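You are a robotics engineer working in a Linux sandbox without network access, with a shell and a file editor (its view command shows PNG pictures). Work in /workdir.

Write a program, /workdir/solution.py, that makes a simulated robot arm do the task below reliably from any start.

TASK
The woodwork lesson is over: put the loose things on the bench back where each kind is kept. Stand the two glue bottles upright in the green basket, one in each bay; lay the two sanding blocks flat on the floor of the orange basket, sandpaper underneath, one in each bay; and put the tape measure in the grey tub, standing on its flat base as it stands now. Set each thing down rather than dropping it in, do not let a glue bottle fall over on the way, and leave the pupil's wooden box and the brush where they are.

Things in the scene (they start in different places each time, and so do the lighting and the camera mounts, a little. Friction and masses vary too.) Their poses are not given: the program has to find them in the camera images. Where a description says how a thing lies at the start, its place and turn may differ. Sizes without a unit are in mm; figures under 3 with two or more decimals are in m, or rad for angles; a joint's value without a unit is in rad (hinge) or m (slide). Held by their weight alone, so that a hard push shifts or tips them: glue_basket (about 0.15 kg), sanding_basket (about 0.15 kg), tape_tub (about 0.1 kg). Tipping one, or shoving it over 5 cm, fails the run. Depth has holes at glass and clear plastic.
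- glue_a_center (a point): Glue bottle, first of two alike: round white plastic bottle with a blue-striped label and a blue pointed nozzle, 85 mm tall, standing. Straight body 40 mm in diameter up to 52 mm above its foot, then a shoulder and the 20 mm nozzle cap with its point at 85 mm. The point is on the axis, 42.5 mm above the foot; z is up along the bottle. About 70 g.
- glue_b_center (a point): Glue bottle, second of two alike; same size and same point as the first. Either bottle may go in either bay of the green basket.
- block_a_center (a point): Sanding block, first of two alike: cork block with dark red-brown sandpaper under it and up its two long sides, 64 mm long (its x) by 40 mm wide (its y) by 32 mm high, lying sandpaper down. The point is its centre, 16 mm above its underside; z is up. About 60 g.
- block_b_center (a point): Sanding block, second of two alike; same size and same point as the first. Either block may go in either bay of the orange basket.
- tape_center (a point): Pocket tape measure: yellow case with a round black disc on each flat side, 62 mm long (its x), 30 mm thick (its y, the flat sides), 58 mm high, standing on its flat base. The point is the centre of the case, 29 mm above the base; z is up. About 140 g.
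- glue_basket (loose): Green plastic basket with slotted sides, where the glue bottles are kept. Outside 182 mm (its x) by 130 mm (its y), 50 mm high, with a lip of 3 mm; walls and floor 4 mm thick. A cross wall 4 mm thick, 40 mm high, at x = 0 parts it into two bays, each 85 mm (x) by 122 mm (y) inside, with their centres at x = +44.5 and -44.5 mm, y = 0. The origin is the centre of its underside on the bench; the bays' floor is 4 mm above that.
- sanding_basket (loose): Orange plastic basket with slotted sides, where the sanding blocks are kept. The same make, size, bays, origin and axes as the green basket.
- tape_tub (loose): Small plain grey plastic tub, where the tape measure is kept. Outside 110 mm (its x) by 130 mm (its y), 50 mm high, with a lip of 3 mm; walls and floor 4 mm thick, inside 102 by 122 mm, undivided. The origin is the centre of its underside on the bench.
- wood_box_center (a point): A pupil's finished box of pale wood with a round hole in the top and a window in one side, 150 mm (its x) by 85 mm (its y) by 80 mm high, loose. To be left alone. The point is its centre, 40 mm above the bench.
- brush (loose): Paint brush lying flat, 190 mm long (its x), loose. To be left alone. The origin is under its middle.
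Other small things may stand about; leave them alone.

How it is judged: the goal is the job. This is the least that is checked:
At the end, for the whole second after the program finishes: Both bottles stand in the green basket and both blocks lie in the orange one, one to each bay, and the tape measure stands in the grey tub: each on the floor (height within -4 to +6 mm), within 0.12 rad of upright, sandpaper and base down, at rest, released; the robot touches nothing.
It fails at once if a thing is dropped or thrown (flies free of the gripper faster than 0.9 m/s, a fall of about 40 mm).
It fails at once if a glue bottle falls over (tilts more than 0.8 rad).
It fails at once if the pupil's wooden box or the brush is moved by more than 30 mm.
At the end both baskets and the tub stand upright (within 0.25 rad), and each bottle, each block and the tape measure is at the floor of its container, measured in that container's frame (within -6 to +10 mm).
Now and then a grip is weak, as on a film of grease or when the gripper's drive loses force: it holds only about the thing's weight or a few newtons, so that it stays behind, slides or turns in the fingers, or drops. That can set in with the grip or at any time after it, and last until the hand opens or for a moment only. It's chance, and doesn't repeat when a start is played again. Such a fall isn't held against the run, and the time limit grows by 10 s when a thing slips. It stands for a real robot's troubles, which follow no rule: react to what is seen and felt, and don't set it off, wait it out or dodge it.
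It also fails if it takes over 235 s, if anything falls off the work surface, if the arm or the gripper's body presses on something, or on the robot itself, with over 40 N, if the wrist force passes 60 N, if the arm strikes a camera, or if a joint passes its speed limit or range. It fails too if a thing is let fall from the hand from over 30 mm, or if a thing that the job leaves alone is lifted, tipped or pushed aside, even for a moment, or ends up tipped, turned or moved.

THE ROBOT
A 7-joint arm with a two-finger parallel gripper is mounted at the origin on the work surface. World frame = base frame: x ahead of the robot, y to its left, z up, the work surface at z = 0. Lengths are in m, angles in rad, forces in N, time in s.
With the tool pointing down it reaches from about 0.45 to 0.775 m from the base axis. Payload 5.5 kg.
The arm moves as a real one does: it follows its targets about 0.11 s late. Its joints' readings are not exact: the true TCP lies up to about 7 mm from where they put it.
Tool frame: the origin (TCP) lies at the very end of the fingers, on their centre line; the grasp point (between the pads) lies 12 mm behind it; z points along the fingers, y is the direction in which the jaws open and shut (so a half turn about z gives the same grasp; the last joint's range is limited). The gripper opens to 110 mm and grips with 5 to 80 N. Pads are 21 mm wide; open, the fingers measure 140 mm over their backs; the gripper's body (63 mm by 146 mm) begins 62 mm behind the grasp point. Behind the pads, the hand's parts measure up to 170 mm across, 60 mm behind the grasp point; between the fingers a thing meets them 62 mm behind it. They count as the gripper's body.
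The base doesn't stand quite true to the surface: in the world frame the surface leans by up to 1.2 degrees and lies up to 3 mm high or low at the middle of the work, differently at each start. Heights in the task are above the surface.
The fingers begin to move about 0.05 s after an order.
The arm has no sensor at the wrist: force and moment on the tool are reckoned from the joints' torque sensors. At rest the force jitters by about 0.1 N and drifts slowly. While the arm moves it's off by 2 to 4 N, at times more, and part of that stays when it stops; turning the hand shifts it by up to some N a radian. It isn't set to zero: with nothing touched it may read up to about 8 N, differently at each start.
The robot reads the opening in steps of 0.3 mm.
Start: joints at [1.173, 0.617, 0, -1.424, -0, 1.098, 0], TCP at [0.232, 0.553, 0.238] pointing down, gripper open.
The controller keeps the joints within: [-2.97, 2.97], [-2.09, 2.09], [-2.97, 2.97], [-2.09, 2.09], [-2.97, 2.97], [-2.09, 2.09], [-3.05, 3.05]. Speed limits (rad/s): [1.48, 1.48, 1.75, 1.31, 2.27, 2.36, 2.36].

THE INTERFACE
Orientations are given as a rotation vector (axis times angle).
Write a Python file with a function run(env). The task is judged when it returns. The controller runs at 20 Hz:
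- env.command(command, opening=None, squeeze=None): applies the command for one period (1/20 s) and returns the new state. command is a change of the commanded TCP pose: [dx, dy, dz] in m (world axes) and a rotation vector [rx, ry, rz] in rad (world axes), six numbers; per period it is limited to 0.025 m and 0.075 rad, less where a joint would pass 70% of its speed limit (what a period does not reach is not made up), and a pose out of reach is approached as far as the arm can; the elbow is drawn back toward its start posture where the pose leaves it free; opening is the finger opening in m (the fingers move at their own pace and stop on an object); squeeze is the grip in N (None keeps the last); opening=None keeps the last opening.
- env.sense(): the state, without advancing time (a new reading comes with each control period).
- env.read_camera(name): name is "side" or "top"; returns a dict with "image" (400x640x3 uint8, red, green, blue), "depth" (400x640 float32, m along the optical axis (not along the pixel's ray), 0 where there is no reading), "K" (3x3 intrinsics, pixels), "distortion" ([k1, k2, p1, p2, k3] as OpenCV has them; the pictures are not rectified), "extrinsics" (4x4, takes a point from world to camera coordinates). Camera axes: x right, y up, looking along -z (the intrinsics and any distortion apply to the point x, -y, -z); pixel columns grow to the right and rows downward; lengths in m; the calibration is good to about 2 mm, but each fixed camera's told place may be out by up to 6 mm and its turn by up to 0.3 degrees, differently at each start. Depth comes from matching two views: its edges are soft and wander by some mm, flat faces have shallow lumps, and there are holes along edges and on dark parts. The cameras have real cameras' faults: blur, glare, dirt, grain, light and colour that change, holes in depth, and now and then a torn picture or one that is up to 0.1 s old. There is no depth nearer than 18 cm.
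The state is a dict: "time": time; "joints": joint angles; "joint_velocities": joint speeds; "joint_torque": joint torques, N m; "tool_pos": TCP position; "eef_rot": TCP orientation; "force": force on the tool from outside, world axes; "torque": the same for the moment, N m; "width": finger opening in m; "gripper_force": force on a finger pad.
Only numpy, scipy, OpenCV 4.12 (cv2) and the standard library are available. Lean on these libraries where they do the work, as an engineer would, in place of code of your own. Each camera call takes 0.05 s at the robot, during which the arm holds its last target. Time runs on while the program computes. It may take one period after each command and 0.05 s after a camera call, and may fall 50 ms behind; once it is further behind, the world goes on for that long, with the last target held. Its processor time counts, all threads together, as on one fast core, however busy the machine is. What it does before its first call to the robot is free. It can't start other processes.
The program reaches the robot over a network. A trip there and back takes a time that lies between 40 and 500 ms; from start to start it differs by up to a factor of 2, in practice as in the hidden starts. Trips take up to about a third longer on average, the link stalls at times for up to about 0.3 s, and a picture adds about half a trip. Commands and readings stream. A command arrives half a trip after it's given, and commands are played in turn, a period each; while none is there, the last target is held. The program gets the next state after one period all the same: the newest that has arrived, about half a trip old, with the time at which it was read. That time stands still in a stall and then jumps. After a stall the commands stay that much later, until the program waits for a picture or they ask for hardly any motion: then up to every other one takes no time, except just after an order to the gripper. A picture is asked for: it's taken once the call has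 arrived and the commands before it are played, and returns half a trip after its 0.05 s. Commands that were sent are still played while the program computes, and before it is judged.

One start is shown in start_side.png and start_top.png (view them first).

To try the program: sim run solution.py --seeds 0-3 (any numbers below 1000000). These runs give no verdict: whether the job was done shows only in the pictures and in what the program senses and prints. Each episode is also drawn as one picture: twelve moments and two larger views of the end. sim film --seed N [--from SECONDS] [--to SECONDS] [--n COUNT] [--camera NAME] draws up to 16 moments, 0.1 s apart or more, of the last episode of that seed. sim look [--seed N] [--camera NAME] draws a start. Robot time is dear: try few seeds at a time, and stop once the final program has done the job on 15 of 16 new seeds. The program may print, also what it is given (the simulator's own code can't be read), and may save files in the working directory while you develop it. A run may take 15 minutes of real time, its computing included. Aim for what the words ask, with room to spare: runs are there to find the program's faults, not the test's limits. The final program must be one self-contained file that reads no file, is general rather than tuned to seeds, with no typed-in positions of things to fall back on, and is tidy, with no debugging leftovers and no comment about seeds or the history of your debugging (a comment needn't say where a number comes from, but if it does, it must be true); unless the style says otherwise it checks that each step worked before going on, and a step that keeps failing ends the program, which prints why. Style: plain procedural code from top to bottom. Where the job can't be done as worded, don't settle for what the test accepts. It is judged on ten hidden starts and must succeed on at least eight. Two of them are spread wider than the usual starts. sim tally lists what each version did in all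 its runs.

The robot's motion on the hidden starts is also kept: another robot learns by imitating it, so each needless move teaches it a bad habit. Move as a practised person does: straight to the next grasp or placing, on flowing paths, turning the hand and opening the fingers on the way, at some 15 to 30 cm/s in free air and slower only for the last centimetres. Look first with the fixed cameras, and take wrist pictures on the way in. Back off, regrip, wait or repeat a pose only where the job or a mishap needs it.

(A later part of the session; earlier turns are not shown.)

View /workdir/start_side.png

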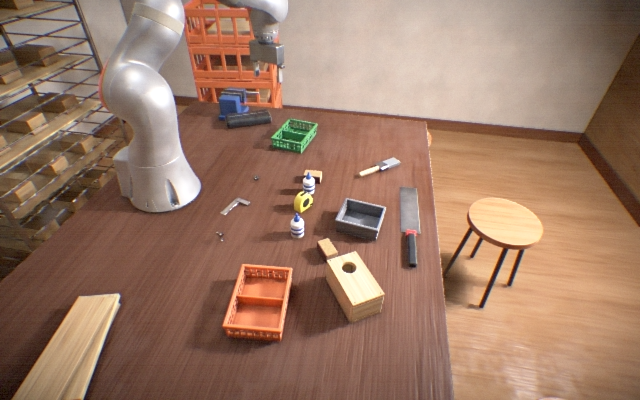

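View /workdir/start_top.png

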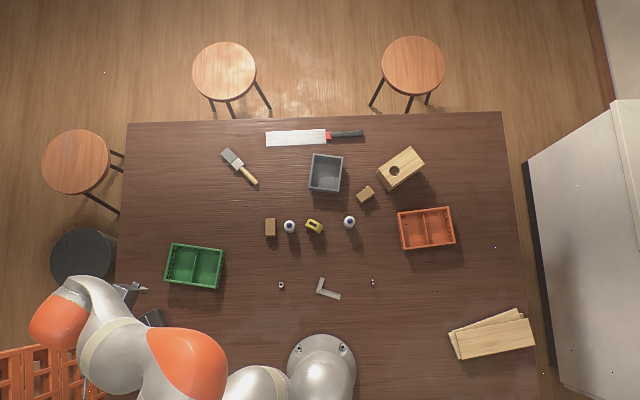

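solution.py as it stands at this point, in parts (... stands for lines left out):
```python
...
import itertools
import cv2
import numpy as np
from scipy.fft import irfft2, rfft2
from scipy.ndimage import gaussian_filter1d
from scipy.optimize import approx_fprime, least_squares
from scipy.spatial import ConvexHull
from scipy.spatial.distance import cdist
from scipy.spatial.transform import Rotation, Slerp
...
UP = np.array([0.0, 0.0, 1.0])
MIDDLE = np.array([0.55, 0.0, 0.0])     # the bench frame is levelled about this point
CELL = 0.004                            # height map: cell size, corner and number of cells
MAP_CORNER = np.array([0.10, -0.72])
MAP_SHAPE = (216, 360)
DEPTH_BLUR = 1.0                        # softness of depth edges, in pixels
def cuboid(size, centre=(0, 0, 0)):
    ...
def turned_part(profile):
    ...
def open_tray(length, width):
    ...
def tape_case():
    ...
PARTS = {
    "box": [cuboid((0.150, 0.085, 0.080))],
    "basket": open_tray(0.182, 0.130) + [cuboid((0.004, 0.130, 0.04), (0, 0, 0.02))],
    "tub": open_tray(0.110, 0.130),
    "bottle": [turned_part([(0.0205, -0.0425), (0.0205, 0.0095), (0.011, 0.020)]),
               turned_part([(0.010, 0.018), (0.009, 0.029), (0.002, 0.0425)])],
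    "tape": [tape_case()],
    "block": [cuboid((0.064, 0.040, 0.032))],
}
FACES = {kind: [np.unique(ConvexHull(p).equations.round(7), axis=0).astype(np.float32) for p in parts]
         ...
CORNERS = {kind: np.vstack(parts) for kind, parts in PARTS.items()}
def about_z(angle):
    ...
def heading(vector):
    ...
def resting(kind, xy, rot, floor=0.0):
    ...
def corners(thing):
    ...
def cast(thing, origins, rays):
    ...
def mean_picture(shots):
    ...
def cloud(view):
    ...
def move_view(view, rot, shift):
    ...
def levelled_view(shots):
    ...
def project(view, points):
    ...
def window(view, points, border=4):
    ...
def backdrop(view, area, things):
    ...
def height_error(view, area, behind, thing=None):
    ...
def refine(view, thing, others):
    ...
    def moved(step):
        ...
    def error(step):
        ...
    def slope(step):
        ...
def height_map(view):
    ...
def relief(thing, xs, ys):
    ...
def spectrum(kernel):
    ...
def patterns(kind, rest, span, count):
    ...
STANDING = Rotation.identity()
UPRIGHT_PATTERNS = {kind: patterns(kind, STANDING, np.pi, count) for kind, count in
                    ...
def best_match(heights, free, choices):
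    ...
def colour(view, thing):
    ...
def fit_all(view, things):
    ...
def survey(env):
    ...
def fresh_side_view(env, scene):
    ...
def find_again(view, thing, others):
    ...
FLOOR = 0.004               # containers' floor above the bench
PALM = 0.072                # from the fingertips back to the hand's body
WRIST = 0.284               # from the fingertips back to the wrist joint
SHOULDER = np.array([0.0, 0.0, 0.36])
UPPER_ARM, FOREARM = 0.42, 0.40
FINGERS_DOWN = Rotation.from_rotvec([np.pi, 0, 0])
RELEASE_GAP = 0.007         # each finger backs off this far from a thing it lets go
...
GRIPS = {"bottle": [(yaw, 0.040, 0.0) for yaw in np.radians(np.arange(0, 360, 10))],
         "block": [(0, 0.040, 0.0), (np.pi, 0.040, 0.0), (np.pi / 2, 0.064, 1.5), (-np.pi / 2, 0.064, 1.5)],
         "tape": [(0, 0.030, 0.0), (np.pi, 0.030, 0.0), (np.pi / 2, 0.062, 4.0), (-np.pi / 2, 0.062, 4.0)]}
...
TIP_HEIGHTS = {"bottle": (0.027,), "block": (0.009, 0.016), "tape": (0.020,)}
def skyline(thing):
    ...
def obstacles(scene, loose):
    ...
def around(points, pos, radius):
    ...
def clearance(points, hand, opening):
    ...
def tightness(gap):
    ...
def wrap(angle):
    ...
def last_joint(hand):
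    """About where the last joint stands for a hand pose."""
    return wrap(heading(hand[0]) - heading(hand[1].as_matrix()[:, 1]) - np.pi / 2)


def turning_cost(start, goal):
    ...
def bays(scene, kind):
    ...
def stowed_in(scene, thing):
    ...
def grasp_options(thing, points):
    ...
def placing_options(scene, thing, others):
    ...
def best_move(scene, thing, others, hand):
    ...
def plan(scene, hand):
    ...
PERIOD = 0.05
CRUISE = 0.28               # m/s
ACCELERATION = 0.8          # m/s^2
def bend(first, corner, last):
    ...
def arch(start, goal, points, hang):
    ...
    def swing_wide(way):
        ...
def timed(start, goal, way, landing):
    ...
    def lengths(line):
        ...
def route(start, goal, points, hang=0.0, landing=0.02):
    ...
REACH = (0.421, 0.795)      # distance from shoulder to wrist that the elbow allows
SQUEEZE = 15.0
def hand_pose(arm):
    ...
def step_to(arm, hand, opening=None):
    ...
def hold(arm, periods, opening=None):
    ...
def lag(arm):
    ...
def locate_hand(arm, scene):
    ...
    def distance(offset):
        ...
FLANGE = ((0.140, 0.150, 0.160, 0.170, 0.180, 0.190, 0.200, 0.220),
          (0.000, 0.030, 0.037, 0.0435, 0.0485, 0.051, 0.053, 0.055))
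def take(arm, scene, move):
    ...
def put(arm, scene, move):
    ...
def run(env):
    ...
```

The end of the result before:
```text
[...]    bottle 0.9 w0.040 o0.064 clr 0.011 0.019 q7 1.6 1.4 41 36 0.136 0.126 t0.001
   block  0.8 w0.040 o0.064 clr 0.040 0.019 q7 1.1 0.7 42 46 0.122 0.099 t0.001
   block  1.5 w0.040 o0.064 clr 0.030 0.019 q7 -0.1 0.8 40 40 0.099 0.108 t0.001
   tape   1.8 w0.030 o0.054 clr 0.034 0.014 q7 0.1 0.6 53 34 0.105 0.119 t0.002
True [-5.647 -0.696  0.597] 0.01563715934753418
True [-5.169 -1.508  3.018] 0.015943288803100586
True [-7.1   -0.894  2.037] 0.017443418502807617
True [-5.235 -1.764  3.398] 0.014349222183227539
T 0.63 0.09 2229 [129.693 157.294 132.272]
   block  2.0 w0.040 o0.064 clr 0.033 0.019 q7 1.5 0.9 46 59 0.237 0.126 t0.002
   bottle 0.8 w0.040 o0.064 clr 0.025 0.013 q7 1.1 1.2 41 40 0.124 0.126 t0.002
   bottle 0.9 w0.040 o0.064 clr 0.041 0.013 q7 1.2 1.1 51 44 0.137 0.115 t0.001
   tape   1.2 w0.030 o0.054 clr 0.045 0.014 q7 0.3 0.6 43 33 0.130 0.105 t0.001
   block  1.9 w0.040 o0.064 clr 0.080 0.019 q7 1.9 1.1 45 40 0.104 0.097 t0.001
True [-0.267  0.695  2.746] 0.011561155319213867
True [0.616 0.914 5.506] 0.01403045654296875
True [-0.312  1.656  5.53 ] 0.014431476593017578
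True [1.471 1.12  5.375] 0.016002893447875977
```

```bash
cd /workdir; sed -i 's/\[:, 1\]) - np.pi \/ 2)/[:, 1]) + np.pi \/ 2)/' p2.py; cat p1.py p2.py > solution.py; cat solution.py wrap.py > dev.py; sim run dev.py --seeds 0-2
```

```text
seed 0: ran (51.4 s, 0.69 s of it while the program computed)
  peaks (forces smoothed over 0.04 s; joint_speed as a share of its limit): {'wrist_N': 35.69, 'joint_speed': 0.53}
  printed:
    shift True [-0.00274955 -0.00026026  0.00655066]
    bottle 1.9 0.039627 14.987640015679062 1.5773383965987592e-05
      touch -0.0023999999999999976 0.0012453279268107176 0.039627
    bottle 0.8 0.039627 14.986619851073684 3.346610706356892e-05
      touch -0.000899999999999998 0.0025041264164904 0.039627
    block 1.5 0.051615 0.0 7.428751130073474e-05
      touch -0.0032999999999999974 0.0012630600690822155 0.040959
    block 2.2 0.048285 0.0 5.7816395896409436e-05
      touch -0.0026999999999999975 0.0005964542284512646 0.03996
    tape 2.0 0.02997 14.924225807189941 6.066665452761906e-05
      touch -0.0023999999999999976 0.0013402534683951434 0.02997
    bottle [ 0.0004 -0.0018  0.    ]
    bottle [-0.0021  0.0011  0.    ]
    block [-0.002   0.0006  0.    ]
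    block [-0.0023  0.0034  0.    ]
    tape [0.0011 0.0028 0.    ]
    data/r24593109.pkl
seed 1: stopped at 38.88 s: the force at the wrist passed 60 N (38.88 s, 0.71 s of it while the program computed)
  peaks (forces smoothed over 0.04 s; joint_speed as a share of its limit): {'wrist_N': 60.1, 'joint_speed': 0.54}
  printed:
    shift True [ 0.00548546 -0.00853309  0.00227091]
    bottle 1.9 0.039294 14.99861491844058 1.3737619236388428e-05
      touch -0.005999999999999997 -0.00385646322925705 0.000333
    bottle 0.6 0.039627 14.999829769440112 3.641426738596634e-05
      touch -0.0014999999999999979 0.0006857927012169952 0.039627
    block 1.4 0.03996 14.98467743396759 2.621122643946346e-05
      touch 1.734723475976807e-18 0.0025707242571635456 0.03996
    tape 1.6 0.030303 14.742924571037292 3.692702292096959e-05
      touch -0.0017999999999999978 0.0003688851518890788 0.030303
seed 2: ran (47.2 s, 0.78 s of it while the program computed)
  peaks (forces smoothed over 0.04 s; joint_speed as a share of its limit): {'wrist_N': 30.83, 'joint_speed': 0.52}
  printed:
    shift True [-0.00646949 -0.0010102   0.00189991]
    bottle 1.8 0.03996 14.99765830099932 6.42342953627564e-05
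      touch -0.0029999999999999975 -0.00045630527951060797 0.03996
    tape 1.3 0.02997 14.871243238449097 2.4454976062336017e-05
      touch -0.0023999999999999976 0.0006299402344853346 0.02997
    bottle 1.1 0.03996 14.998929128050804 6.240402063399696e-05
      touch -0.004799999999999997 -0.0016807358526809823 0.03996
    block 1.4 0.03996 14.99148577451706 3.783008687604992e-05
      touch -0.001199999999999998 0.0015710141689420304 0.03996
    block 3.0 0.039627 14.999750554561615 4.763794100578314e-05
      touch -0.0017999999999999978 0.0005415337130716315 0.039627
    bottle [ 0.0033 -0.0036  0.    ]
    tape [ 0.0023 -0.0025  0.    ]
    bottle [-0.003   0.0018  0.    ]
    block [-0.0001  0.0031  0.    ]
    block [-0.0032 -0.0001  0.    ]
    data/r01981339.pkl
seed 0 drawn, picture: /workdir/pics/film_14_0.png
seed 1 drawn, picture: /workdir/pics/film_14_1.png
seed 2 drawn, picture: /workdir/pics/film_14_2.png
3 run
```

View /workdir/pics/film_14_1.png

```bash
cd /workdir; cat > lg.py <<'E'
import pickle,sys,numpy as np
np.set_printoptions(precision=1,suppress=True,linewidth=200)
d=pickle.load(open(sys.argv[1],'rb'));p=d['s']['tool_pos'].copy();a,b=map(float,sys.argv[2:4])
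for c,o,s in d['log']:
    p=p+c[:3]
    if a<=s['time']<=b: print('%.2f'%s['time'],p*1e3,s['tool_pos']*1e3,o and round(o,3),'w%.1f g%.1f'%(s['width']*1e3,s['gripper_force']),s['force'])
E
python3 lg.py data/r24593109.pkl 7 14.5;  python3 lg.py data/r24593109.pkl 23 27.5; ls data; sim film --seed 1 --from 6.5 --to 10 --n 16
```

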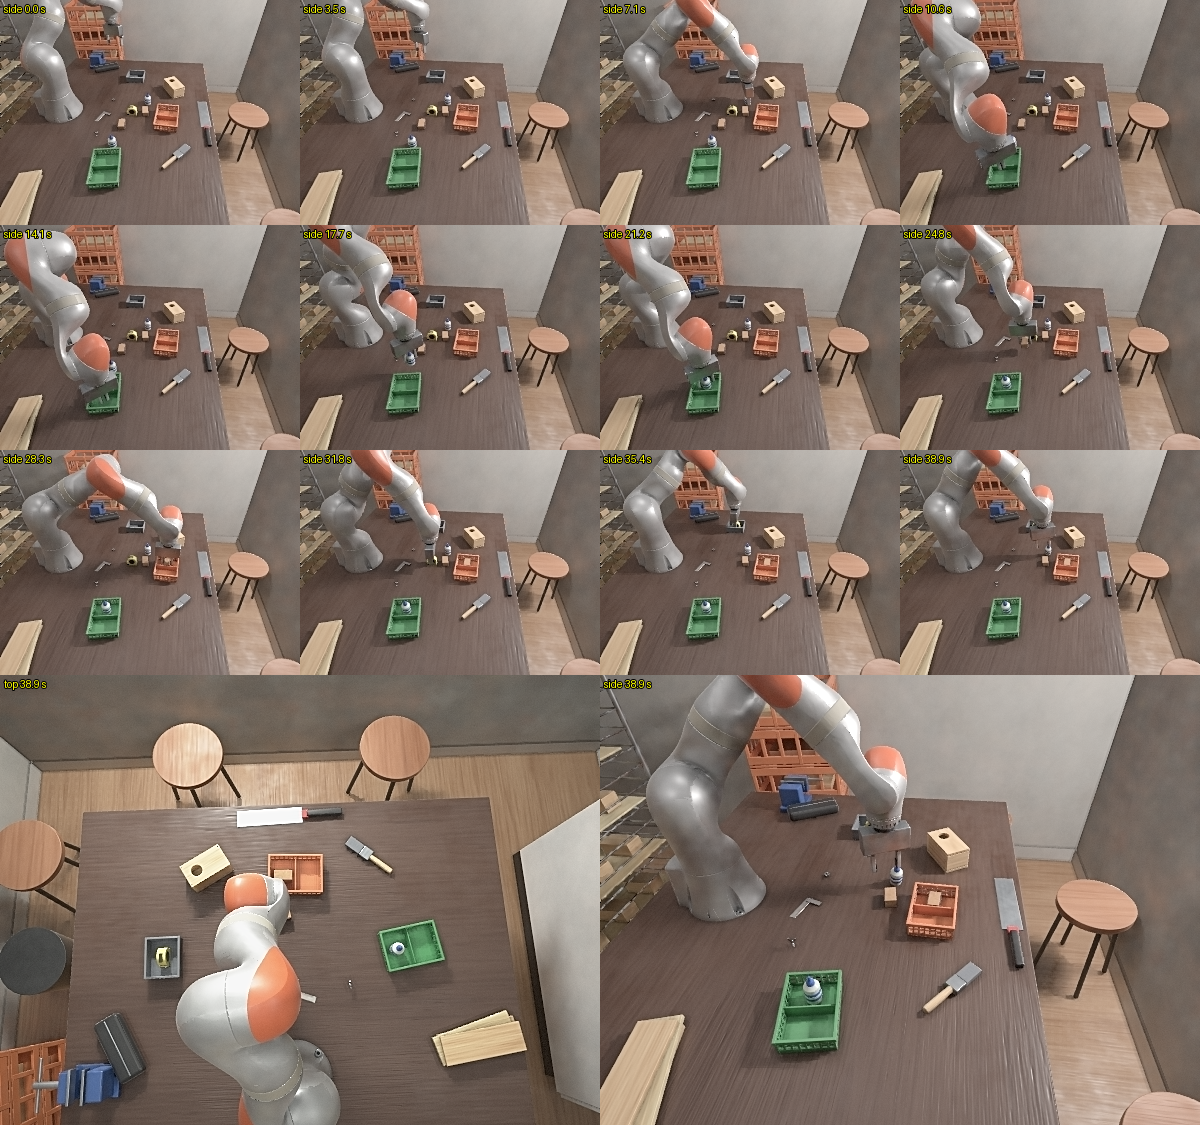

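```text
7.02 [538.9 -35.8 119.6] [524.3  -7.2 147.6] None w63.9 g0.0 [ 6.3  0.1 -6.4]
7.07 [538.9 -35.8 119.6] [528.5 -15.5 143.7] None w63.9 g0.0 [ 5.5  1.  -5.7]
7.12 [538.9 -35.8 119.6] [531.8 -22.  139.9] None w63.9 g0.0 [ 6.   1.6 -5.1]
7.19 [538.9 -35.8 119.6] [535.2 -28.7 134.3] None w63.9 g0.0 [ 6.6  1.9 -6. ]
7.97 [538.5 -35.8 117.7] [538.9 -35.8 119.6] 0.064 w63.9 g0.0 [ 7.4  2.  -5.9]
8.03 [538.1 -35.8 115.4] [538.9 -35.8 119.5] 0.064 w63.9 g0.0 [ 7.4  2.  -5.8]
8.07 [537.2 -35.8 111.2] [538.9 -35.8 119.6] 0.064 w63.9 g0.0 [ 7.5  2.1 -5.8]
8.12 [536.3 -35.7 104.7] [538.9 -35.8 119.5] 0.064 w63.9 g0.0 [ 7.4  2.1 -5.8]
8.17 [536.1 -35.6  96.3] [538.9 -35.8 119.5] 0.064 w63.9 g0.0 [ 7.4  2.1 -5.8]
8.22 [536.  -35.5  85.9] [538.9 -35.8 119.6] 0.064 w63.9 g0.0 [ 7.4  2.  -5.8]
8.28 [536.  -35.3  74.6] [538.9 -35.8 119.5] None w63.9 g0.0 [ 7.4  2.1 -5.8]
8.32 [536.  -35.2  65. ] [538.9 -35.8 119.6] None w63.9 g0.0 [ 7.4  2.  -5.7]
8.38 [535.9 -35.1  57.3] [538.9 -35.8 119.4] None w63.9 g0.0 [ 7.3  2.2 -4.9]
8.43 [535.9 -35.   51.2] [538.8 -35.7 118.6] None w63.9 g0.0 [ 7.1  1.8 -4.6]
8.47 [535.9 -35.   46.5] [538.5 -35.8 117.3] None w63.9 g0.0 [ 7.7  1.7 -4.4]
8.53 [535.9 -34.9  42.8] [538.1 -35.8 114.7] None w63.9 g0.0 [ 7.1  1.6 -3.9]
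8.57 [535.9 -34.9  39.9] [537.4 -35.8 110.3] None w63.9 g0.0 [ 6.   1.8 -3.4]
8.58 [535.9 -34.8  37.8] [537.2 -35.8 109.3] None w63.9 g0.0 [ 6.1  1.6 -3.8]
8.61 [535.9 -34.8  36.4] [537.  -35.7 106.2] None w63.9 g0.0 [ 5.6  1.1 -4.1]
8.66 [535.9 -34.8  34.8] [536.7 -35.7  98.7] None w63.9 g0.0 [ 4.8  1.2 -3.2]
8.76 [535.9 -34.8  33.1] [536.2 -35.4  79.9] None w63.9 g0.0 [ 6.8  1.7 -6.1]
8.81 [535.9 -34.8  33.1] [536.1 -35.3  70.8] None w63.9 g0.0 [ 5.7  2.  -6. ]
8.88 [535.9 -34.8  33.1] [536.  -35.2  60.1] None w63.9 g0.0 [ 5.6  2.3 -6.9]
8.93 [535.9 -34.8  33.1] [535.9 -35.1  53.7] 0.064 w63.9 g0.0 [ 6.   1.5 -5.8]
8.97 [535.9 -34.8  33.1] [535.8 -35.   48.5] 0.058 w63.9 g0.0 [ 5.7  0.1 -5.7]
9.03 [535.9 -34.8  33.1] [535.8 -34.9  44.4] 0.052 w63.9 g0.0 [ 4.3  0.3 -6.3]
9.07 [535.9 -34.8  33.1] [535.8 -34.9  41.2] 0.046 w63.9 g0.0 [ 4.6  0.2 -6.1]
9.12 [535.9 -34.8  33.1] [535.8 -34.9  39.1] 0.0 w63.9 g0.0 [ 4.9  0.6 -6. ]
9.17 [535.9 -34.8  33.1] [535.8 -34.9  37.3] 0.0 w63.9 g0.0 [ 5.4  1.4 -5.3]
9.19 [535.9 -34.8  33.1] [535.8 -34.9  36.5] 0.0 w63.9 g0.0 [ 5.5  0.6 -4.5]
9.24 [535.9 -34.8  33.1] [535.8 -34.8  34.9] 0.0 w63.9 g0.0 [ 5.1  1.3 -4.9]
9.29 [535.9 -34.8  33.1] [535.8 -34.8  33.9] 0.0 w63.9 g0.0 [ 5.7  1.2 -4.7]
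9.35 [535.9 -34.8  33.1] [535.8 -34.8  33.3] 0.0 w63.9 g0.0 [ 6.   1.5 -4.4]
9.40 [535.9 -34.8  33.1] [535.8 -34.8  33.2] 0.0 w63.9 g0.0 [ 5.9  1.6 -4.5]
9.43 [535.9 -34.8  33.1] [535.8 -34.8  33.1] 0.0 w63.9 g0.0 [ 5.7  1.5 -4.4]
9.46 [535.9 -34.8  33.1] [535.9 -34.8  33.1] 0.0 w61.9 g0.0 [ 5.7  1.5 -4.3]
9.51 [535.9 -34.8  33.1] [535.9 -34.8  33.1] 0.0 w57.3 g0.0 [ 5.9  1.4 -4.5]
9.61 [535.9 -34.8  33.1] [535.9 -34.8  33.1] 0.0 w45.0 g0.9 [ 5.5  1.  -4.4]
9.66 [535.9 -34.8  33.1] [535.9 -34.8  33.1] 0.0 w39.6 g15.0 [ 5.5  1.2 -4.2]
9.73 [535.9 -34.8  33.1] [535.9 -34.8  33.1] 0.0 w39.6 g15.0 [ 5.6  1.3 -4.2]
9.78 [535.9 -34.8  33.1] [535.9 -34.8  33.1] 0.0 w39.6 g15.0 [ 5.6  1.2 -4.2]
9.82 [535.9 -34.8  35. ] [535.8 -34.8  33.1] None w39.6 g15.0 [ 5.7  1.2 -4.2]
9.87 [535.9 -34.8  37.3] [535.8 -34.8  33.1] None w39.6 g15.0 [ 5.6  1.2 -4.3]
9.92 [535.9 -34.9  41.7] [535.9 -34.8  33.1] None w39.6 g15.0 [ 5.6  1.2 -4.2]
9.97 [535.9 -35.   48.4] [535.8 -34.8  33.1] None w39.6 g15.0 [ 5.6  1.1 -4.3]
10.03 [535.9 -35.1  56.9] [535.9 -34.8  33.1] None w39.6 g15.0 [ 5.6  1.1 -4.4]
10.07 [536.  -35.2  67.4] [535.9 -34.8  33.1] None w39.6 g15.0 [ 5.5  1.1 -4.2]
10.12 [536.  -35.4  79.7] [535.8 -34.8  33.1] None w39.6 g15.0 [ 5.6  1.2 -4.3]
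10.17 [536.1 -35.6  92.3] [535.8 -34.8  33.1] None w39.6 g15.0 [ 5.6  1.1 -4.2]
10.22 [536.9 -35.5 102.9] [535.8 -34.8  33.1] None w39.6 g15.0 [ 5.6  1.  -4.3]
10.27 [540.1 -34.9 111.4] [535.9 -34.8  33.1] None w39.6 g15.0 [ 5.8  1.1 -4.8]
10.32 [546.1 -33.5 118.5] [535.8 -34.8  33.7] None w39.6 g15.0 [ 5.7  1.4 -5.6]
10.38 [555.2 -31.4 124.2] [535.8 -34.8  35. ] None w39.6 g15.0 [ 5.6  1.6 -6.5]
10.43 [565.2 -29.1 127.9] [535.7 -34.9  37.6] None w39.6 g15.0 [ 5.9  2.  -7.7]
10.47 [575.1 -26.7 130. ] [535.7 -34.9  41.7] None w39.6 g15.0 [ 6.3  3.  -9.2]
10.53 [585.  -24.4 131.3] [535.7 -35.   47.8] None w39.6 g15.0 [ 4.7  1.5 -9. ]
10.57 [594.7 -22.1 131.9] [535.8 -35.1  55.9] None w39.6 g15.0 [ 5.7  1.7 -8.5]
10.62 [604.2 -19.8 132.1] [535.9 -35.1  65.8] None w39.6 g15.0 [ 5.9  1.5 -7.7]
10.66 [613.6 -17.5 131.9] [536.  -35.3  73.3] None w39.6 g15.0 [ 6.8  0.6 -7.8]
10.71 [622.9 -15.3 131.2] [536.3 -35.5  84.9] None w39.6 g15.0 [ 4.9  1.4 -5.1]
10.76 [631.9 -13.1 130.1] [537.2 -35.4  95.8] None w39.6 g15.0 [ 3.1  1.3 -4.9]
10.80 [640.9 -10.9 128.2] [539.1 -35.1 103.8] None w39.6 g15.0 [ 3.7  1.2 -5.2]
10.85 [649.6  -8.8 125.3] [543.4 -34.1 112. ] None w39.6 g15.0 [ 2.5  2.  -4.8]
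10.93 [658.3  -6.6 120.7] [554.4 -31.7 121.6] None w39.6 g15.0 [ 3.   1.3 -6.2]
10.97 [665.3  -4.9 114.1] [563.4 -29.6 125.7] None w39.6 g15.0 [ 5.1  1.5 -5.9]
11.03 [669.5  -3.7 106.2] [574.6 -27.  128.9] None w39.6 g15.0 [ 4.5  2.  -5.9]
11.08 [671.   -3.2  96.4] [584.  -24.7 130.5] None w39.6 g15.0 [ 7.5  2.3 -7. ]
11.12 [671.1  -3.1  85.1] [590.5 -23.1 131.3] None w39.6 g15.0 [ 3.4  1.4 -6.3]
11.16 [671.   -2.9  75.4] [595.6 -22.  131.6] None w39.6 g15.0 [ 2.9  2.  -7.6]
11.21 [671.   -2.8  67.6] [604.  -19.9 131.8] None w39.6 g15.0 [ 3.8  2.  -6.3]
11.25 [671.   -2.7  61.4] [611.5 -18.1 131.7] None w39.6 g15.0 [ 3.2  1.8 -5.9]
11.28 [671.   -2.7  56.6] [616.1 -17.  131.5] None w39.6 g15.0 [ 2.5  1.6 -6.8]
11.32 [671.   -2.6  52.8] [625.2 -14.8 130.7] None w39.6 g15.0 [ 3.4  1.4 -7.1]
11.43 [671.   -2.6  50. ] [643.1 -10.5 126.9] None w39.6 g15.0 [ 4.8  2.  -6. ]
11.47 [671.   -2.6  47.8] [651.8  -8.3 123.4] None w39.6 g15.0 [ 4.9  2.8 -5.7]
11.50 [670.9  -2.5  46.4] [655.8  -7.3 121. ] None w39.6 g15.0 [ 5.3  2.9 -4.4]
11.55 [670.9  -2.5  44.8] [662.5  -5.6 115. ] None w39.6 g15.0 [ 6.3  3.7 -4.5]
11.60 [670.9  -2.5  43.1] [667.1  -4.4 107.3] None w39.6 g15.0 [ 5.5  3.1 -3. ]
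11.66 [670.9  -2.5  43.1] [669.8  -3.6  96.4] None w39.6 g15.0 [ 5.5  3.  -5.2]
11.71 [670.9  -2.5  43.1] [670.6  -3.2  86.3] None w39.6 g15.0 [ 6.4  2.7 -6.9]
11.77 [670.9  -2.5  43.1] [670.8  -3.   75.7] None w39.6 g15.0 [ 4.2  2.7 -7.4]
11.82 [670.9  -2.5  43.1] [670.8  -2.8  68.1] None w39.6 g15.0 [ 4.7  3.2 -7.7]
11.87 [670.9  -2.5  43.1] [670.8  -2.8  62. ] None w39.6 g15.0 [ 4.2  3.  -8.6]
11.92 [670.9  -2.5  43.1] [670.8  -2.7  57. ] None w39.6 g15.0 [ 5.9  3.2 -6.9]
11.97 [670.9  -2.5  43.1] [670.8  -2.6  53.2] None w39.6 g15.0 [ 5.3  2.9 -7.4]
12.03 [670.9  -2.5  43.1] [670.8  -2.6  49.5] None w39.6 g15.0 [ 4.7  2.  -7.4]
12.08 [670.9  -2.5  43.1] [670.9  -2.6  47.5] None w39.6 g15.0 [ 4.6  2.5 -6.2]
12.13 [670.9  -2.5  43.1] [670.9  -2.6  45.8] None w39.6 g15.0 [ 4.6  2.6 -5.9]
12.18 [670.9  -2.5  43.1] [670.9  -2.5  44.3] None w39.6 g15.0 [ 4.5  2.7 -7.5]
12.22 [670.9  -2.5  42.8] [670.9  -2.6  43.8] None w39.6 g15.0 [ 4.3  2.8 -7. ]
12.25 [670.9  -2.5  42.5] [670.8  -2.6  43.4] None w39.6 g15.0 [ 4.3  3.  -6.5]
12.30 [670.9  -2.5  42.2] [670.9  -2.5  43.2] None w39.6 g15.0 [ 3.9  3.2 -6.3]
12.37 [670.9  -2.5  41.9] [670.9  -2.6  43.1] None w39.6 g15.0 [ 4.   3.2 -5.9]
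12.42 [670.9  -2.5  41.6] [670.9  -2.6  43.1] None w39.6 g15.0 [ 3.8  3.2 -6.1]
12.47 [670.9  -2.5  41.3] [670.9  -2.6  43.1] None w39.6 g15.0 [ 3.9  3.3 -6. ]
12.52 [670.9  -2.5  41. ] [670.9  -2.5  43.1] None w39.6 g15.0 [ 4.1  3.2 -6.1]
12.57 [670.9  -2.5  40.7] [670.9  -2.5  43.1] None w39.6 g15.0 [ 4.1  3.2 -6. ]
12.62 [670.9  -2.5  40.4] [670.9  -2.5  43.1] None w39.6 g15.0 [ 4.1  3.2 -5.9]
12.68 [670.9  -2.5  40.1] [670.9  -2.6  43. ] None w39.6 g15.0 [ 4.1  3.2 -6. ]
12.72 [670.9  -2.5  39.8] [670.9  -2.5  42.8] None w39.6 g15.0 [ 4.2  3.3 -5.9]
12.78 [670.9  -2.4  39.5] [670.9  -2.5  42.5] None w39.6 g15.0 [ 4.4  3.7 -5.9]
12.83 [670.9  -2.4  39.2] [670.9  -2.5  42.2] None w39.6 g15.0 [ 4.7  3.4 -5.7]
12.88 [670.9  -2.4  38.9] [670.9  -2.5  41.9] None w39.6 g15.0 [ 4.6  3.3 -5.8]
12.93 [670.9  -2.4  38.6] [670.9  -2.5  41.7] None w39.6 g15.0 [ 4.5  3.1 -5.7]
12.97 [670.9  -2.4  38.3] [670.9  -2.5  41.6] None w39.6 g15.0 [ 4.7  2.8 -5.5]
13.02 [670.9  -2.4  38. ] [670.9  -2.5  41.3] None w39.6 g15.0 [ 5.   2.8 -5.7]
13.07 [670.9  -2.4  37.7] [670.9  -2.5  41. ] None w39.6 g15.0 [ 5.1  3.  -5.4]
13.11 [670.9  -2.4  37.4] [670.9  -2.5  40.7] None w39.6 g15.0 [ 5.   3.  -5.5]
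13.16 [670.9  -2.4  37.1] [670.9  -2.5  40.5] None w39.6 g15.0 [ 5.   3.  -5.5]
13.22 [670.9  -2.4  36.8] [670.9  -2.5  40.1] None w39.6 g15.0 [ 4.8  2.7 -5.4]
13.28 [670.9  -2.4  36.5] [670.9  -2.5  39.8] None w39.6 g15.0 [ 4.6  2.3 -5.9]
13.32 [670.9  -2.4  36.2] [670.9  -2.5  39.6] None w39.6 g15.0 [ 4.1  2.2 -5.5]
13.38 [670.9  -2.4  35.9] [670.9  -2.4  39.3] None w39.6 g15.0 [ 4.1  2.5 -5.5]
13.43 [670.9  -2.4  35.6] [670.9  -2.5  39. ] None w39.6 g15.0 [ 3.6  2.8 -5.4]
13.47 [670.9  -2.4  35.3] [670.9  -2.4  38.8] None w39.6 g15.0 [ 3.4  2.8 -5.5]
13.52 [670.9  -2.4  35. ] [670.9  -2.4  38.5] None w39.6 g15.0 [ 2.7  3.8 -1. ]
13.55 [670.9  -2.4  34.7] [670.9  -2.4  38.4] None w39.6 g15.0 [0.8 3.7 4.8]
13.55 [670.9  -2.4  34.7] [670.9  -2.4  38.4] None w39.6 g15.0 [0.8 3.7 4.8]
13.58 [670.9  -2.4  34.7] [671.   -2.4  38.4] None w39.6 g15.0 [-0.8  3.5  9.6]
13.63 [670.9  -2.4  34.7] [671.   -2.4  38.3] None w39.6 g15.0 [-3.3  3.3 16.7]
13.70 [670.9  -2.4  34.7] [671.   -2.3  38.2] None w39.6 g15.0 [-6.6  3.3 26.2]
13.75 [670.9  -2.4  34.7] [671.1  -2.4  38. ] None w39.6 g15.0 [-4.   3.1 24.7]
13.88 [670.9  -2.4  34.7] [671.3  -2.3  37.4] None w39.6 g15.1 [-1.7  3.7 25. ]
13.91 [670.9  -2.4  34.7] [671.3  -2.3  37.2] None w39.6 g15.0 [-5.3  5.2 25.7]
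13.95 [670.9  -2.4  34.7] [671.4  -2.2  37. ] None w39.6 g15.1 [-2.6  4.3 25.6]
14.00 [670.9  -2.4  34.7] [671.4  -2.3  36.7] 0.054 w39.6 g15.1 [-3.   4.8 24.7]
14.06 [670.9  -2.4  34.7] [671.5  -2.2  36.4] 0.054 w39.6 g15.0 [-2.6  5.8 26.8]
14.11 [670.9  -2.4  34.7] [671.5  -2.2  36.1] 0.054 w39.6 g15.0 [-1.3  4.9 24.8]
14.16 [670.9  -2.4  34.7] [671.5  -2.2  36. ] 0.054 w39.6 g15.0 [-3.3  5.7 28.1]
14.21 [670.9  -2.4  36.7] [671.5  -2.2  35.9] None w39.6 g15.0 [-3.7  5.6 28.7]
14.26 [670.9  -2.4  39. ] [671.5  -2.2  35.9] None w39.6 g15.0 [-3.9  5.6 28.8]
14.31 [670.9  -2.5  43.6] [671.5  -2.2  36. ] None w39.6 g15.0 [-3.9  5.6 28.8]
14.36 [671.   -2.6  50.4] [671.5  -2.2  35.9] None w39.6 g15.0 [-3.9  5.5 28.8]
14.43 [671.   -2.7  59.2] [671.5  -2.2  35.9] None w39.6 g15.0 [-3.9  5.5 28.8]
14.48 [671.   -2.9  69.9] [671.5  -2.2  36. ] None w39.6 g15.0 [-4.   5.5 28.9]
23.03 [579.9  -3.7 115.9] [654.6 -90.5 103.6] 0.064 w63.6 g0.0 [ 5.2  0.2 -4.8]
23.08 [573.6   3.6 112.4] [653.4 -89.2 112.6] 0.064 w63.9 g0.0 [ 7.1 -0.3 -3.9]
23.11 [567.5  10.7 108.4] [652.3 -88.  116.4] 0.064 w63.9 g0.0 [ 5.9 -0.3 -4.4]
23.16 [561.6  17.7 103.6] [648.8 -84.  122.5] 0.064 w63.9 g0.0 [ 6.4  0.6 -5.2]
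23.21 [556.   24.2  97.8] [643.8 -78.  126.7] 0.064 w63.9 g0.0 [ 6.3  1.5 -2.5]
23.23 [551.1  30.   90.6] [640.8 -74.5 128. ] 0.064 w63.9 g0.0 [ 6.5  1.5 -3.6]
23.27 [547.6  34.2  81.7] [636.6 -69.6 129.3] 0.064 w63.9 g0.0 [ 5.7  0.9 -5.8]
23.32 [546.1  36.   71.8] [630.1 -61.9 130. ] None w63.9 g0.0 [ 7.7  0.9 -4.9]
23.43 [545.9  36.3  60.2] [615.5 -44.9 128.3] None w63.9 g0.0 [ 6.9  0.4 -4.9]
23.48 [545.9  36.5  49.9] [608.9 -37.1 126.7] None w63.9 g0.0 [ 7.7  0.8 -5.4]
23.52 [545.9  36.6  41.6] [603.4 -30.7 125.1] None w63.9 g0.0 [ 7.9 -1.1 -4.9]
23.57 [545.8  36.7  35.1] [596.8 -23.1 122.8] None w63.9 g0.0 [ 8.1 -2.3 -6.4]
23.62 [545.8  36.8  30. ] [590.3 -15.5 120.3] None w63.9 g0.0 [ 6.8 -2.  -6.8]
23.67 [545.8  36.8  26.1] [583.9  -8.  117.4] None w63.9 g0.0 [ 7.8 -1.8 -4.7]
23.73 [545.8  36.8  23.1] [576.6   0.6 113.6] None w63.9 g0.0 [ 8.6 -2.7 -5.3]
23.77 [545.8  36.9  20.9] [570.5   7.8 109.7] None w63.9 g0.0 [ 8.  -2.8 -4.9]
23.81 [545.8  36.9  19.4] [566.4  12.5 106.7] None w63.9 g0.0 [ 9.1 -2.2 -4.8]
23.88 [545.8  36.9  17.8] [558.9  21.4  99.6] None w63.9 g0.0 [ 7.9 -3.1 -3.9]
23.93 [545.8  36.9  16.1] [554.   27.3  92.8] None w63.9 g0.0 [ 8.1 -2.4 -4.2]
23.98 [545.8  36.9  16.1] [550.2  31.7  84.5] None w63.9 g0.0 [ 6.2 -2.8 -5. ]
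24.02 [545.8  36.9  16.1] [548.   34.5  75.1] None w63.9 g0.0 [ 9.1 -2.7 -4.9]
24.06 [545.8  36.9  16.1] [547.2  35.6  68.3] 0.064 w63.9 g0.0 [ 8.  -4.1 -6.6]
24.06 [545.8  36.9  16.1] [547.2  35.6  68.3] 0.058 w63.9 g0.0 [ 8.  -4.1 -6.6]
24.06 [545.8  36.9  16.1] [547.2  35.6  68.3] 0.052 w63.9 g0.0 [ 8.  -4.1 -6.6]
24.06 [545.8  36.9  16.1] [547.2  35.6  68.3] 0.046 w63.9 g0.0 [ 8.  -4.1 -6.6]
24.06 [545.8  36.9  16.1] [547.2  35.6  68.3] 0.0 w63.9 g0.0 [ 8.  -4.1 -6.6]
24.32 [545.8  36.9  16.1] [545.7  36.7  28.5] 0.0 w63.9 g0.0 [ 8.6 -6.  -5. ]
24.38 [545.8  36.9  16.1] [545.7  36.8  24.9] 0.0 w63.9 g0.0 [ 9.6 -5.8 -4.7]
24.43 [545.8  36.9  16.1] [545.7  36.9  22.3] 0.0 w63.9 g0.0 [ 8.5 -5.8 -4.6]
24.45 [545.8  36.9  16.1] [545.7  36.8  21.2] 0.0 w63.9 g0.0 [ 7.8 -5.9 -5.2]
24.50 [545.8  36.9  16.1] [545.7  36.8  19.5] 0.0 w63.9 g0.0 [ 7.4 -4.7 -5.9]
24.55 [545.8  36.9  16.1] [545.7  36.9  18.4] 0.0 w63.9 g0.0 [ 7.7 -3.8 -4.8]
24.63 [545.8  36.9  16.1] [545.7  36.9  16.8] 0.0 w63.9 g0.0 [ 7.9 -3.7 -5.2]
24.68 [545.8  36.9  16.1] [545.7  36.9  16.3] 0.0 w63.9 g0.0 [ 7.5 -3.6 -4.6]
24.68 [545.8  36.9  16.1] [545.7  36.9  16.3] 0.0 w63.9 g0.0 [ 7.5 -3.6 -4.6]
24.71 [545.8  36.9  16.1] [545.8  36.9  16.2] 0.0 w63.9 g0.0 [ 7.4 -3.7 -4.6]
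24.76 [545.8  36.9  16.1] [545.7  36.9  16.1] 0.0 w63.6 g0.0 [ 7.1 -3.6 -4.6]
24.82 [545.8  36.9  16.1] [545.8  36.9  16.1] 0.0 w57.3 g0.0 [ 7.3 -3.5 -4.6]
24.88 [545.8  36.9  16.1] [545.7  36.9  16. ] 0.0 w51.6 g0.0 [ 7.2 -3.6 -4.6]
24.93 [545.8  36.9  18. ] [545.8  36.9  16. ] None w45.0 g0.1 [ 7.  -2.7 -4.5]
25.02 [545.8  36.9  20.4] [545.8  36.9  16. ] None w41.0 g14.4 [ 7.2 -3.7 -4.6]
25.07 [545.8  36.8  25.1] [545.8  36.9  16. ] None w41.0 g14.4 [ 7.2 -3.7 -4.6]
25.12 [545.8  36.7  32. ] [545.8  36.9  16.1] None w41.0 g14.4 [ 7.2 -3.7 -4.7]
25.17 [545.6  35.4  40.7] [545.8  36.9  16.1] None w41.0 g14.4 [ 7.2 -3.7 -4.8]
25.22 [544.8  31.3  49. ] [545.7  36.9  16. ] None w41.0 g14.4 [ 7.2 -3.8 -4.7]
25.27 [543.3  23.8  56.5] [545.8  36.9  16.1] None w41.0 g14.4 [ 7.2 -3.8 -4.9]
25.28 [541.   12.9  62.9] [545.8  36.9  16.1] None w41.0 g14.4 [ 7.2 -3.8 -4.7]
25.33 [538.3   0.2  67.8] [545.8  36.9  16. ] None w41.0 g14.4 [ 7.2 -3.7 -4.9]
25.38 [535.6 -13.   71.4] [545.8  36.9  16. ] None w41.0 g14.4 [ 7.3 -3.7 -4.9]
25.48 [532.8 -26.5  74.1] [545.8  36.9  16.1] None w41.0 g14.4 [ 7.3 -3.6 -4.9]
25.52 [529.9 -40.   76. ] [545.8  36.9  16. ] None w41.0 g14.4 [ 7.3 -3.7 -4.9]
25.57 [527.1 -53.6  77.5] [545.8  36.9  16. ] None w41.0 g14.4 [ 7.5 -3.6 -5.3]
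25.62 [524.2 -67.2  78.8] [545.7  36.9  16.5] None w41.0 g14.4 [ 7.3 -3.7 -5.9]
25.66 [521.3 -80.8  80.1] [545.7  36.9  17.2] None w41.0 g14.4 [ 7.7 -3.6 -6.2]
25.71 [518.5 -94.4  81.4] [545.7  36.8  19.2] None w41.0 g14.4 [ 7.5 -3.9 -6.4]
25.76 [ 515.6 -108.1   82.6] [545.6  36.8  22.6] None w41.0 g14.4 [ 8.2 -4.2 -7. ]
25.82 [ 512.7 -121.7   83.9] [545.6  36.5  29. ] None w41.0 g14.4 [ 8.1 -4.  -8.3]
25.87 [ 509.9 -135.3   85.2] [545.4  35.4  36.3] None w41.0 g14.4 [ 8.5 -2.5 -7.8]
25.93 [ 507.  -148.9   86.5] [544.8  31.6  45.4] None w41.0 g14.4 [ 9.2 -2.3 -5.8]
25.98 [ 504.1 -162.5   87.8] [543.6  25.3  52.9] None w41.0 g14.4 [ 9.3 -2.1 -4.2]
26.02 [ 501.3 -176.2   89. ] [542.2  17.7  58.5] None w41.0 g14.4 [ 9.3 -1.4 -4.9]
26.07 [ 498.4 -189.8   90.3] [540.    6.6  64.1] None w41.0 g14.4 [ 9.1 -3.6 -5. ]
26.12 [ 495.6 -203.4   91.6] [537.5  -5.8  68.5] None w41.0 g14.4 [ 9.  -5.5 -5.5]
26.13 [ 492.7 -217.    92.9] [536.6 -10.1  69.8] None w41.0 g14.4 [ 9.  -5.9 -6.1]
26.18 [ 489.8 -230.6   94.2] [533.9 -23.3  72.8] None w41.0 g14.4 [ 7.8 -5.7 -5.5]
26.23 [ 487.  -244.2   95.5] [531.  -36.7  75.1] None w41.0 g14.4 [ 8.2 -5.5 -6.8]
26.28 [ 484.1 -257.9   96.7] [528.1 -50.2  76.8] None w41.0 g14.4 [ 8.3 -5.6 -7.6]
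26.33 [ 481.2 -271.5   98. ] [525.3 -63.8  78.3] None w41.0 g14.4 [ 7.9 -6.8 -6.5]
26.41 [ 478.4 -285.1   99.3] [521.  -84.2  80.3] None w41.0 g14.4 [ 7.1 -7.4 -6. ]
26.46 [ 475.5 -298.7  100.6] [518.1 -97.8  81.6] None w41.0 g14.4 [ 8.4 -8.2 -7.6]
26.52 [ 472.6 -312.3  101.8] [ 514.8 -113.7   83.1] None w41.0 g14.4 [ 8.4 -7.3 -6.2]
26.57 [ 469.8 -326.   102.6] [ 511.9 -127.3   84.4] None w41.0 g14.4 [ 7.4 -8.6 -6.7]
26.62 [ 466.9 -339.7  102.8] [ 509.  -140.9   85.7] None w41.0 g14.4 [ 7.3 -8.9 -8.4]
26.65 [ 464.  -353.3  102. ] [ 507.1 -150.    86.5] None w41.0 g14.4 [ 7.1 -8.2 -6.7]
26.70 [ 461.2 -366.6  100. ] [ 504.2 -163.6   87.8] None w41.0 g14.4 [ 6.7 -8.5 -6.6]
26.77 [ 458.8 -377.8   96.3] [ 499.9 -184.    89.8] None w41.0 g14.4 [ 7.4 -9.8 -5.7]
26.82 [ 457.  -386.1   90.9] [ 497.1 -197.6   91. ] None w41.0 g14.4 [  6.4 -10.7  -6.4]
26.88 [ 455.9 -391.1   84.3] [ 494.2 -211.2   92.3] None w41.0 g14.4 [  6.3 -10.1  -6.8]
26.92 [ 455.4 -393.3   75.8] [ 491.8 -222.6   93.4] None w41.0 g14.4 [  6.4 -10.1  -7.2]
26.92 [ 455.3 -393.4   65.1] [ 491.8 -222.6   93.4] None w41.0 g14.4 [  6.4 -10.1  -7.2]
26.92 [ 455.3 -393.3   54.7] [ 491.8 -222.6   93.4] None w41.0 g14.4 [  6.4 -10.1  -7.2]
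26.92 [ 455.3 -393.1   46.3] [ 491.8 -222.6   93.4] None w41.0 g14.4 [  6.4 -10.1  -7.2]
27.12 [ 455.2 -393.1   39.7] [ 480.4 -277.    98.5] None w41.0 g14.4 [  5.  -10.8  -7.1]
27.17 [ 455.2 -393.    34.6] [ 477.5 -290.6   99.8] None w41.0 g14.4 [ 5.6 -9.1 -6. ]
27.22 [ 455.2 -392.9   30.6] [ 474.7 -304.3  100.9] None w41.0 g14.4 [ 5.2 -9.4 -6.8]
27.27 [ 455.2 -392.9   27.6] [ 471.3 -320.2  102. ] None w41.0 g14.4 [  5.3 -11.3  -6.8]
27.32 [ 455.2 -392.9   25.4] [ 468.4 -333.8  102.2] None w41.0 g14.4 [  4.9 -10.8  -6.5]
27.35 [ 455.2 -392.8   23.9] [ 467.1 -340.7  102.1] None w41.0 g14.4 [  4.1 -11.9  -5.3]
27.40 [ 455.2 -392.8   22.3] [ 464.2 -354.1  101.1] None w41.0 g14.4 [  5.  -11.4  -4.6]
27.45 [ 455.2 -392.8   20.6] [ 461.6 -366.5   98.7] None w41.0 g14.4 [  3.7 -13.4  -4.5]
27.48 [ 455.2 -392.8   20.6] [ 460.  -373.8   96.3] None w41.0 g14.4 [  3.  -14.3  -4.6]
c7450684840_882.pkl
c7450761391_886.pkl
c7450854770_883.pkl
c7451855421_885.pkl
c7457670309_2501.pkl
c7457781673_2471.pkl
c7458476152_2504.pkl
c7458914058_2507.pkl
g7575564878.pkl
g7575825865.pkl
g7577086349.pkl
r01981339.pkl
r24593109.pkl
picture: /workdir/pics/part_0_1.png
```

View /workdir/pics/part_0_1.png

```bash
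cd /workdir; sim tally
```

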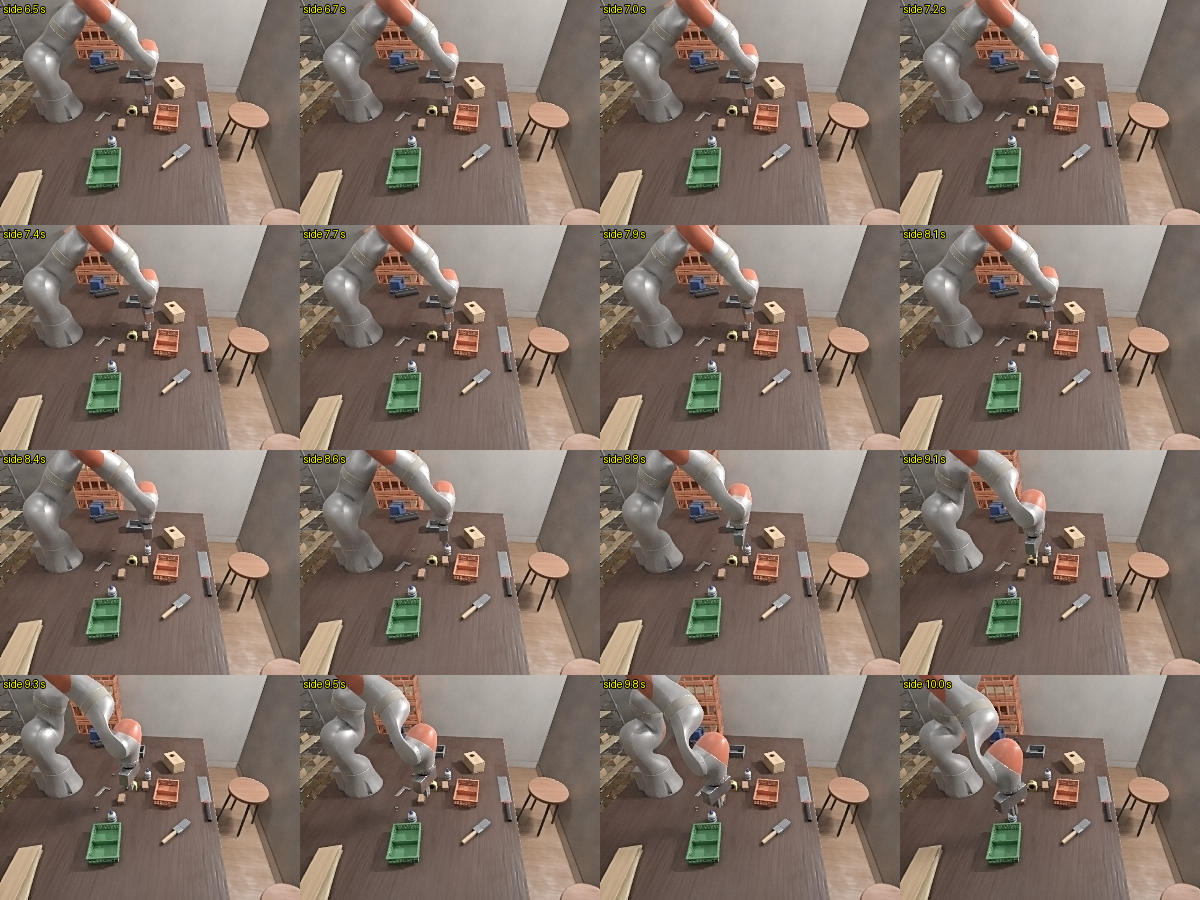

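```text
version 1, cap.py: 8 runs, on seeds 0-7; peak wrist force 0 N, highest fall 0 mm, largest shift of a thing to be left alone 0 mm
version 2, cap2.py: 3 runs, on seeds 8-10; peak wrist force 4 N, highest fall 0 mm, largest shift of a thing to be left alone 0 mm
version 3, dev.py: 3 runs, on seeds 0-2; peak wrist force 60 N, highest fall 0 mm, largest shift of a thing to be left alone 0 mm
The program as it stands hasn't run.
```

```bash
cd /workdir; cat solution.py > dev.py; cat >> dev.py <<'E'
def run(env):
    state = env.sense()
    start = (state["tool_pos"], Rotation.from_rotvec(state["eef_rot"]))
    scene = survey(env)
    arm = {"env": env, "state": state, "aim": start, "sent": start, "located": False,
           "levelling": scene["levelling"], "shift": np.zeros(3)}
    move=plan(scene, hand_pose(arm))[0]
    take(arm,scene,move); w=arm['state']['width']
    for o in (.006,.003,.002,.001,.0005):
        s=hold(arm,14,w-o); print(o,s['width'],round(s['gripper_force'],1),end='; ')
    hold(arm,5,move['opening'])
    tip,rot=move['grasp']
    for h in route(hand_pose(arm),(np.append(tip[:2],.02),rot),np.zeros((0,3)))[:0]: pass
    pts=obstacles(scene,scene['loose'])
    c=max([np.array([x,y,.005]) for x in np.arange(.45,.62,.02) for y in np.arange(-.25,.25,.02)],key=lambda p:clearance(pts,(p,rot),.02))
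    for h in route(hand_pose(arm),(c,rot),pts): step_to(arm,h,0.02 if h[0][2]>.1 else None)
    b=hold(arm,16)['force'][2]
    for z in np.arange(.005,-.006,-.0006):
        step_to(arm,(np.append(c[:2],z),rot)); f=hold(arm,12)['force'][2]-b
        if f>5: break
    print('\nbench at',z,f,c)
E
sim run dev.py --seeds 3-5
```

```text
seed 3: ran (20.28 s, 0.66 s of it while the program computed)
  peaks (forces smoothed over 0.04 s; joint_speed as a share of its limit): {'wrist_N': 22.42, 'joint_speed': 0.46}
  printed:
    shift True [2.59434855e-04 2.25316260e-03 6.93744892e-05]
    bottle 1.7 0.039627 14.998778601893719 4.773239594805505e-05
    0.006 0.039627 15.0; 0.003 0.039627 15.0; 0.002 0.039627 15.0; 0.001 0.039627 15.0; 0.0005 0.039627 15.0; 
    bench at 0.001400000000000001 21.272380429287836 [0.51  0.15  0.005]
seed 4: ran (20.56 s, 0.61 s of it while the program computed)
  peaks (forces smoothed over 0.04 s; joint_speed as a share of its limit): {'wrist_N': 14.07, 'joint_speed': 0.37}
  printed:
    shift True [0.00296733 0.00138035 0.00584597]
    bottle 1.2 0.039627 14.999240725901473 1.4079728060264558e-05
    0.006 0.039627 15.0; 0.003 0.039627 15.0; 0.002 0.039627 15.0; 0.001 0.039627 15.0; 0.0005 0.039627 15.0; 
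    bench at 0.001400000000000001 12.507638936216459 [ 0.55  -0.15   0.005]
seed 5: ran (20.15 s, 0.61 s of it while the program computed)
  peaks (forces smoothed over 0.04 s; joint_speed as a share of its limit): {'wrist_N': 21.42, 'joint_speed': 0.52}
  printed:
    shift True [ 1.46029842e-03 -4.06096030e-05  2.15584848e-03]
    bottle 1.5 0.039627 14.99793008530105 4.618804590078548e-05
    0.006 0.039627 15.0; 0.003 0.039627 15.0; 0.002 0.039627 15.0; 0.001 0.039627 15.0; 0.0005 0.039627 15.0; 
    bench at 0.001400000000000001 19.80171105388146 [0.61  0.23  0.005]
seed 3 drawn, picture: /workdir/pics/film_17_3.png
seed 4 drawn, picture: /workdir/pics/film_17_4.png
seed 5 drawn, picture: /workdir/pics/film_17_5.png
3 run
```

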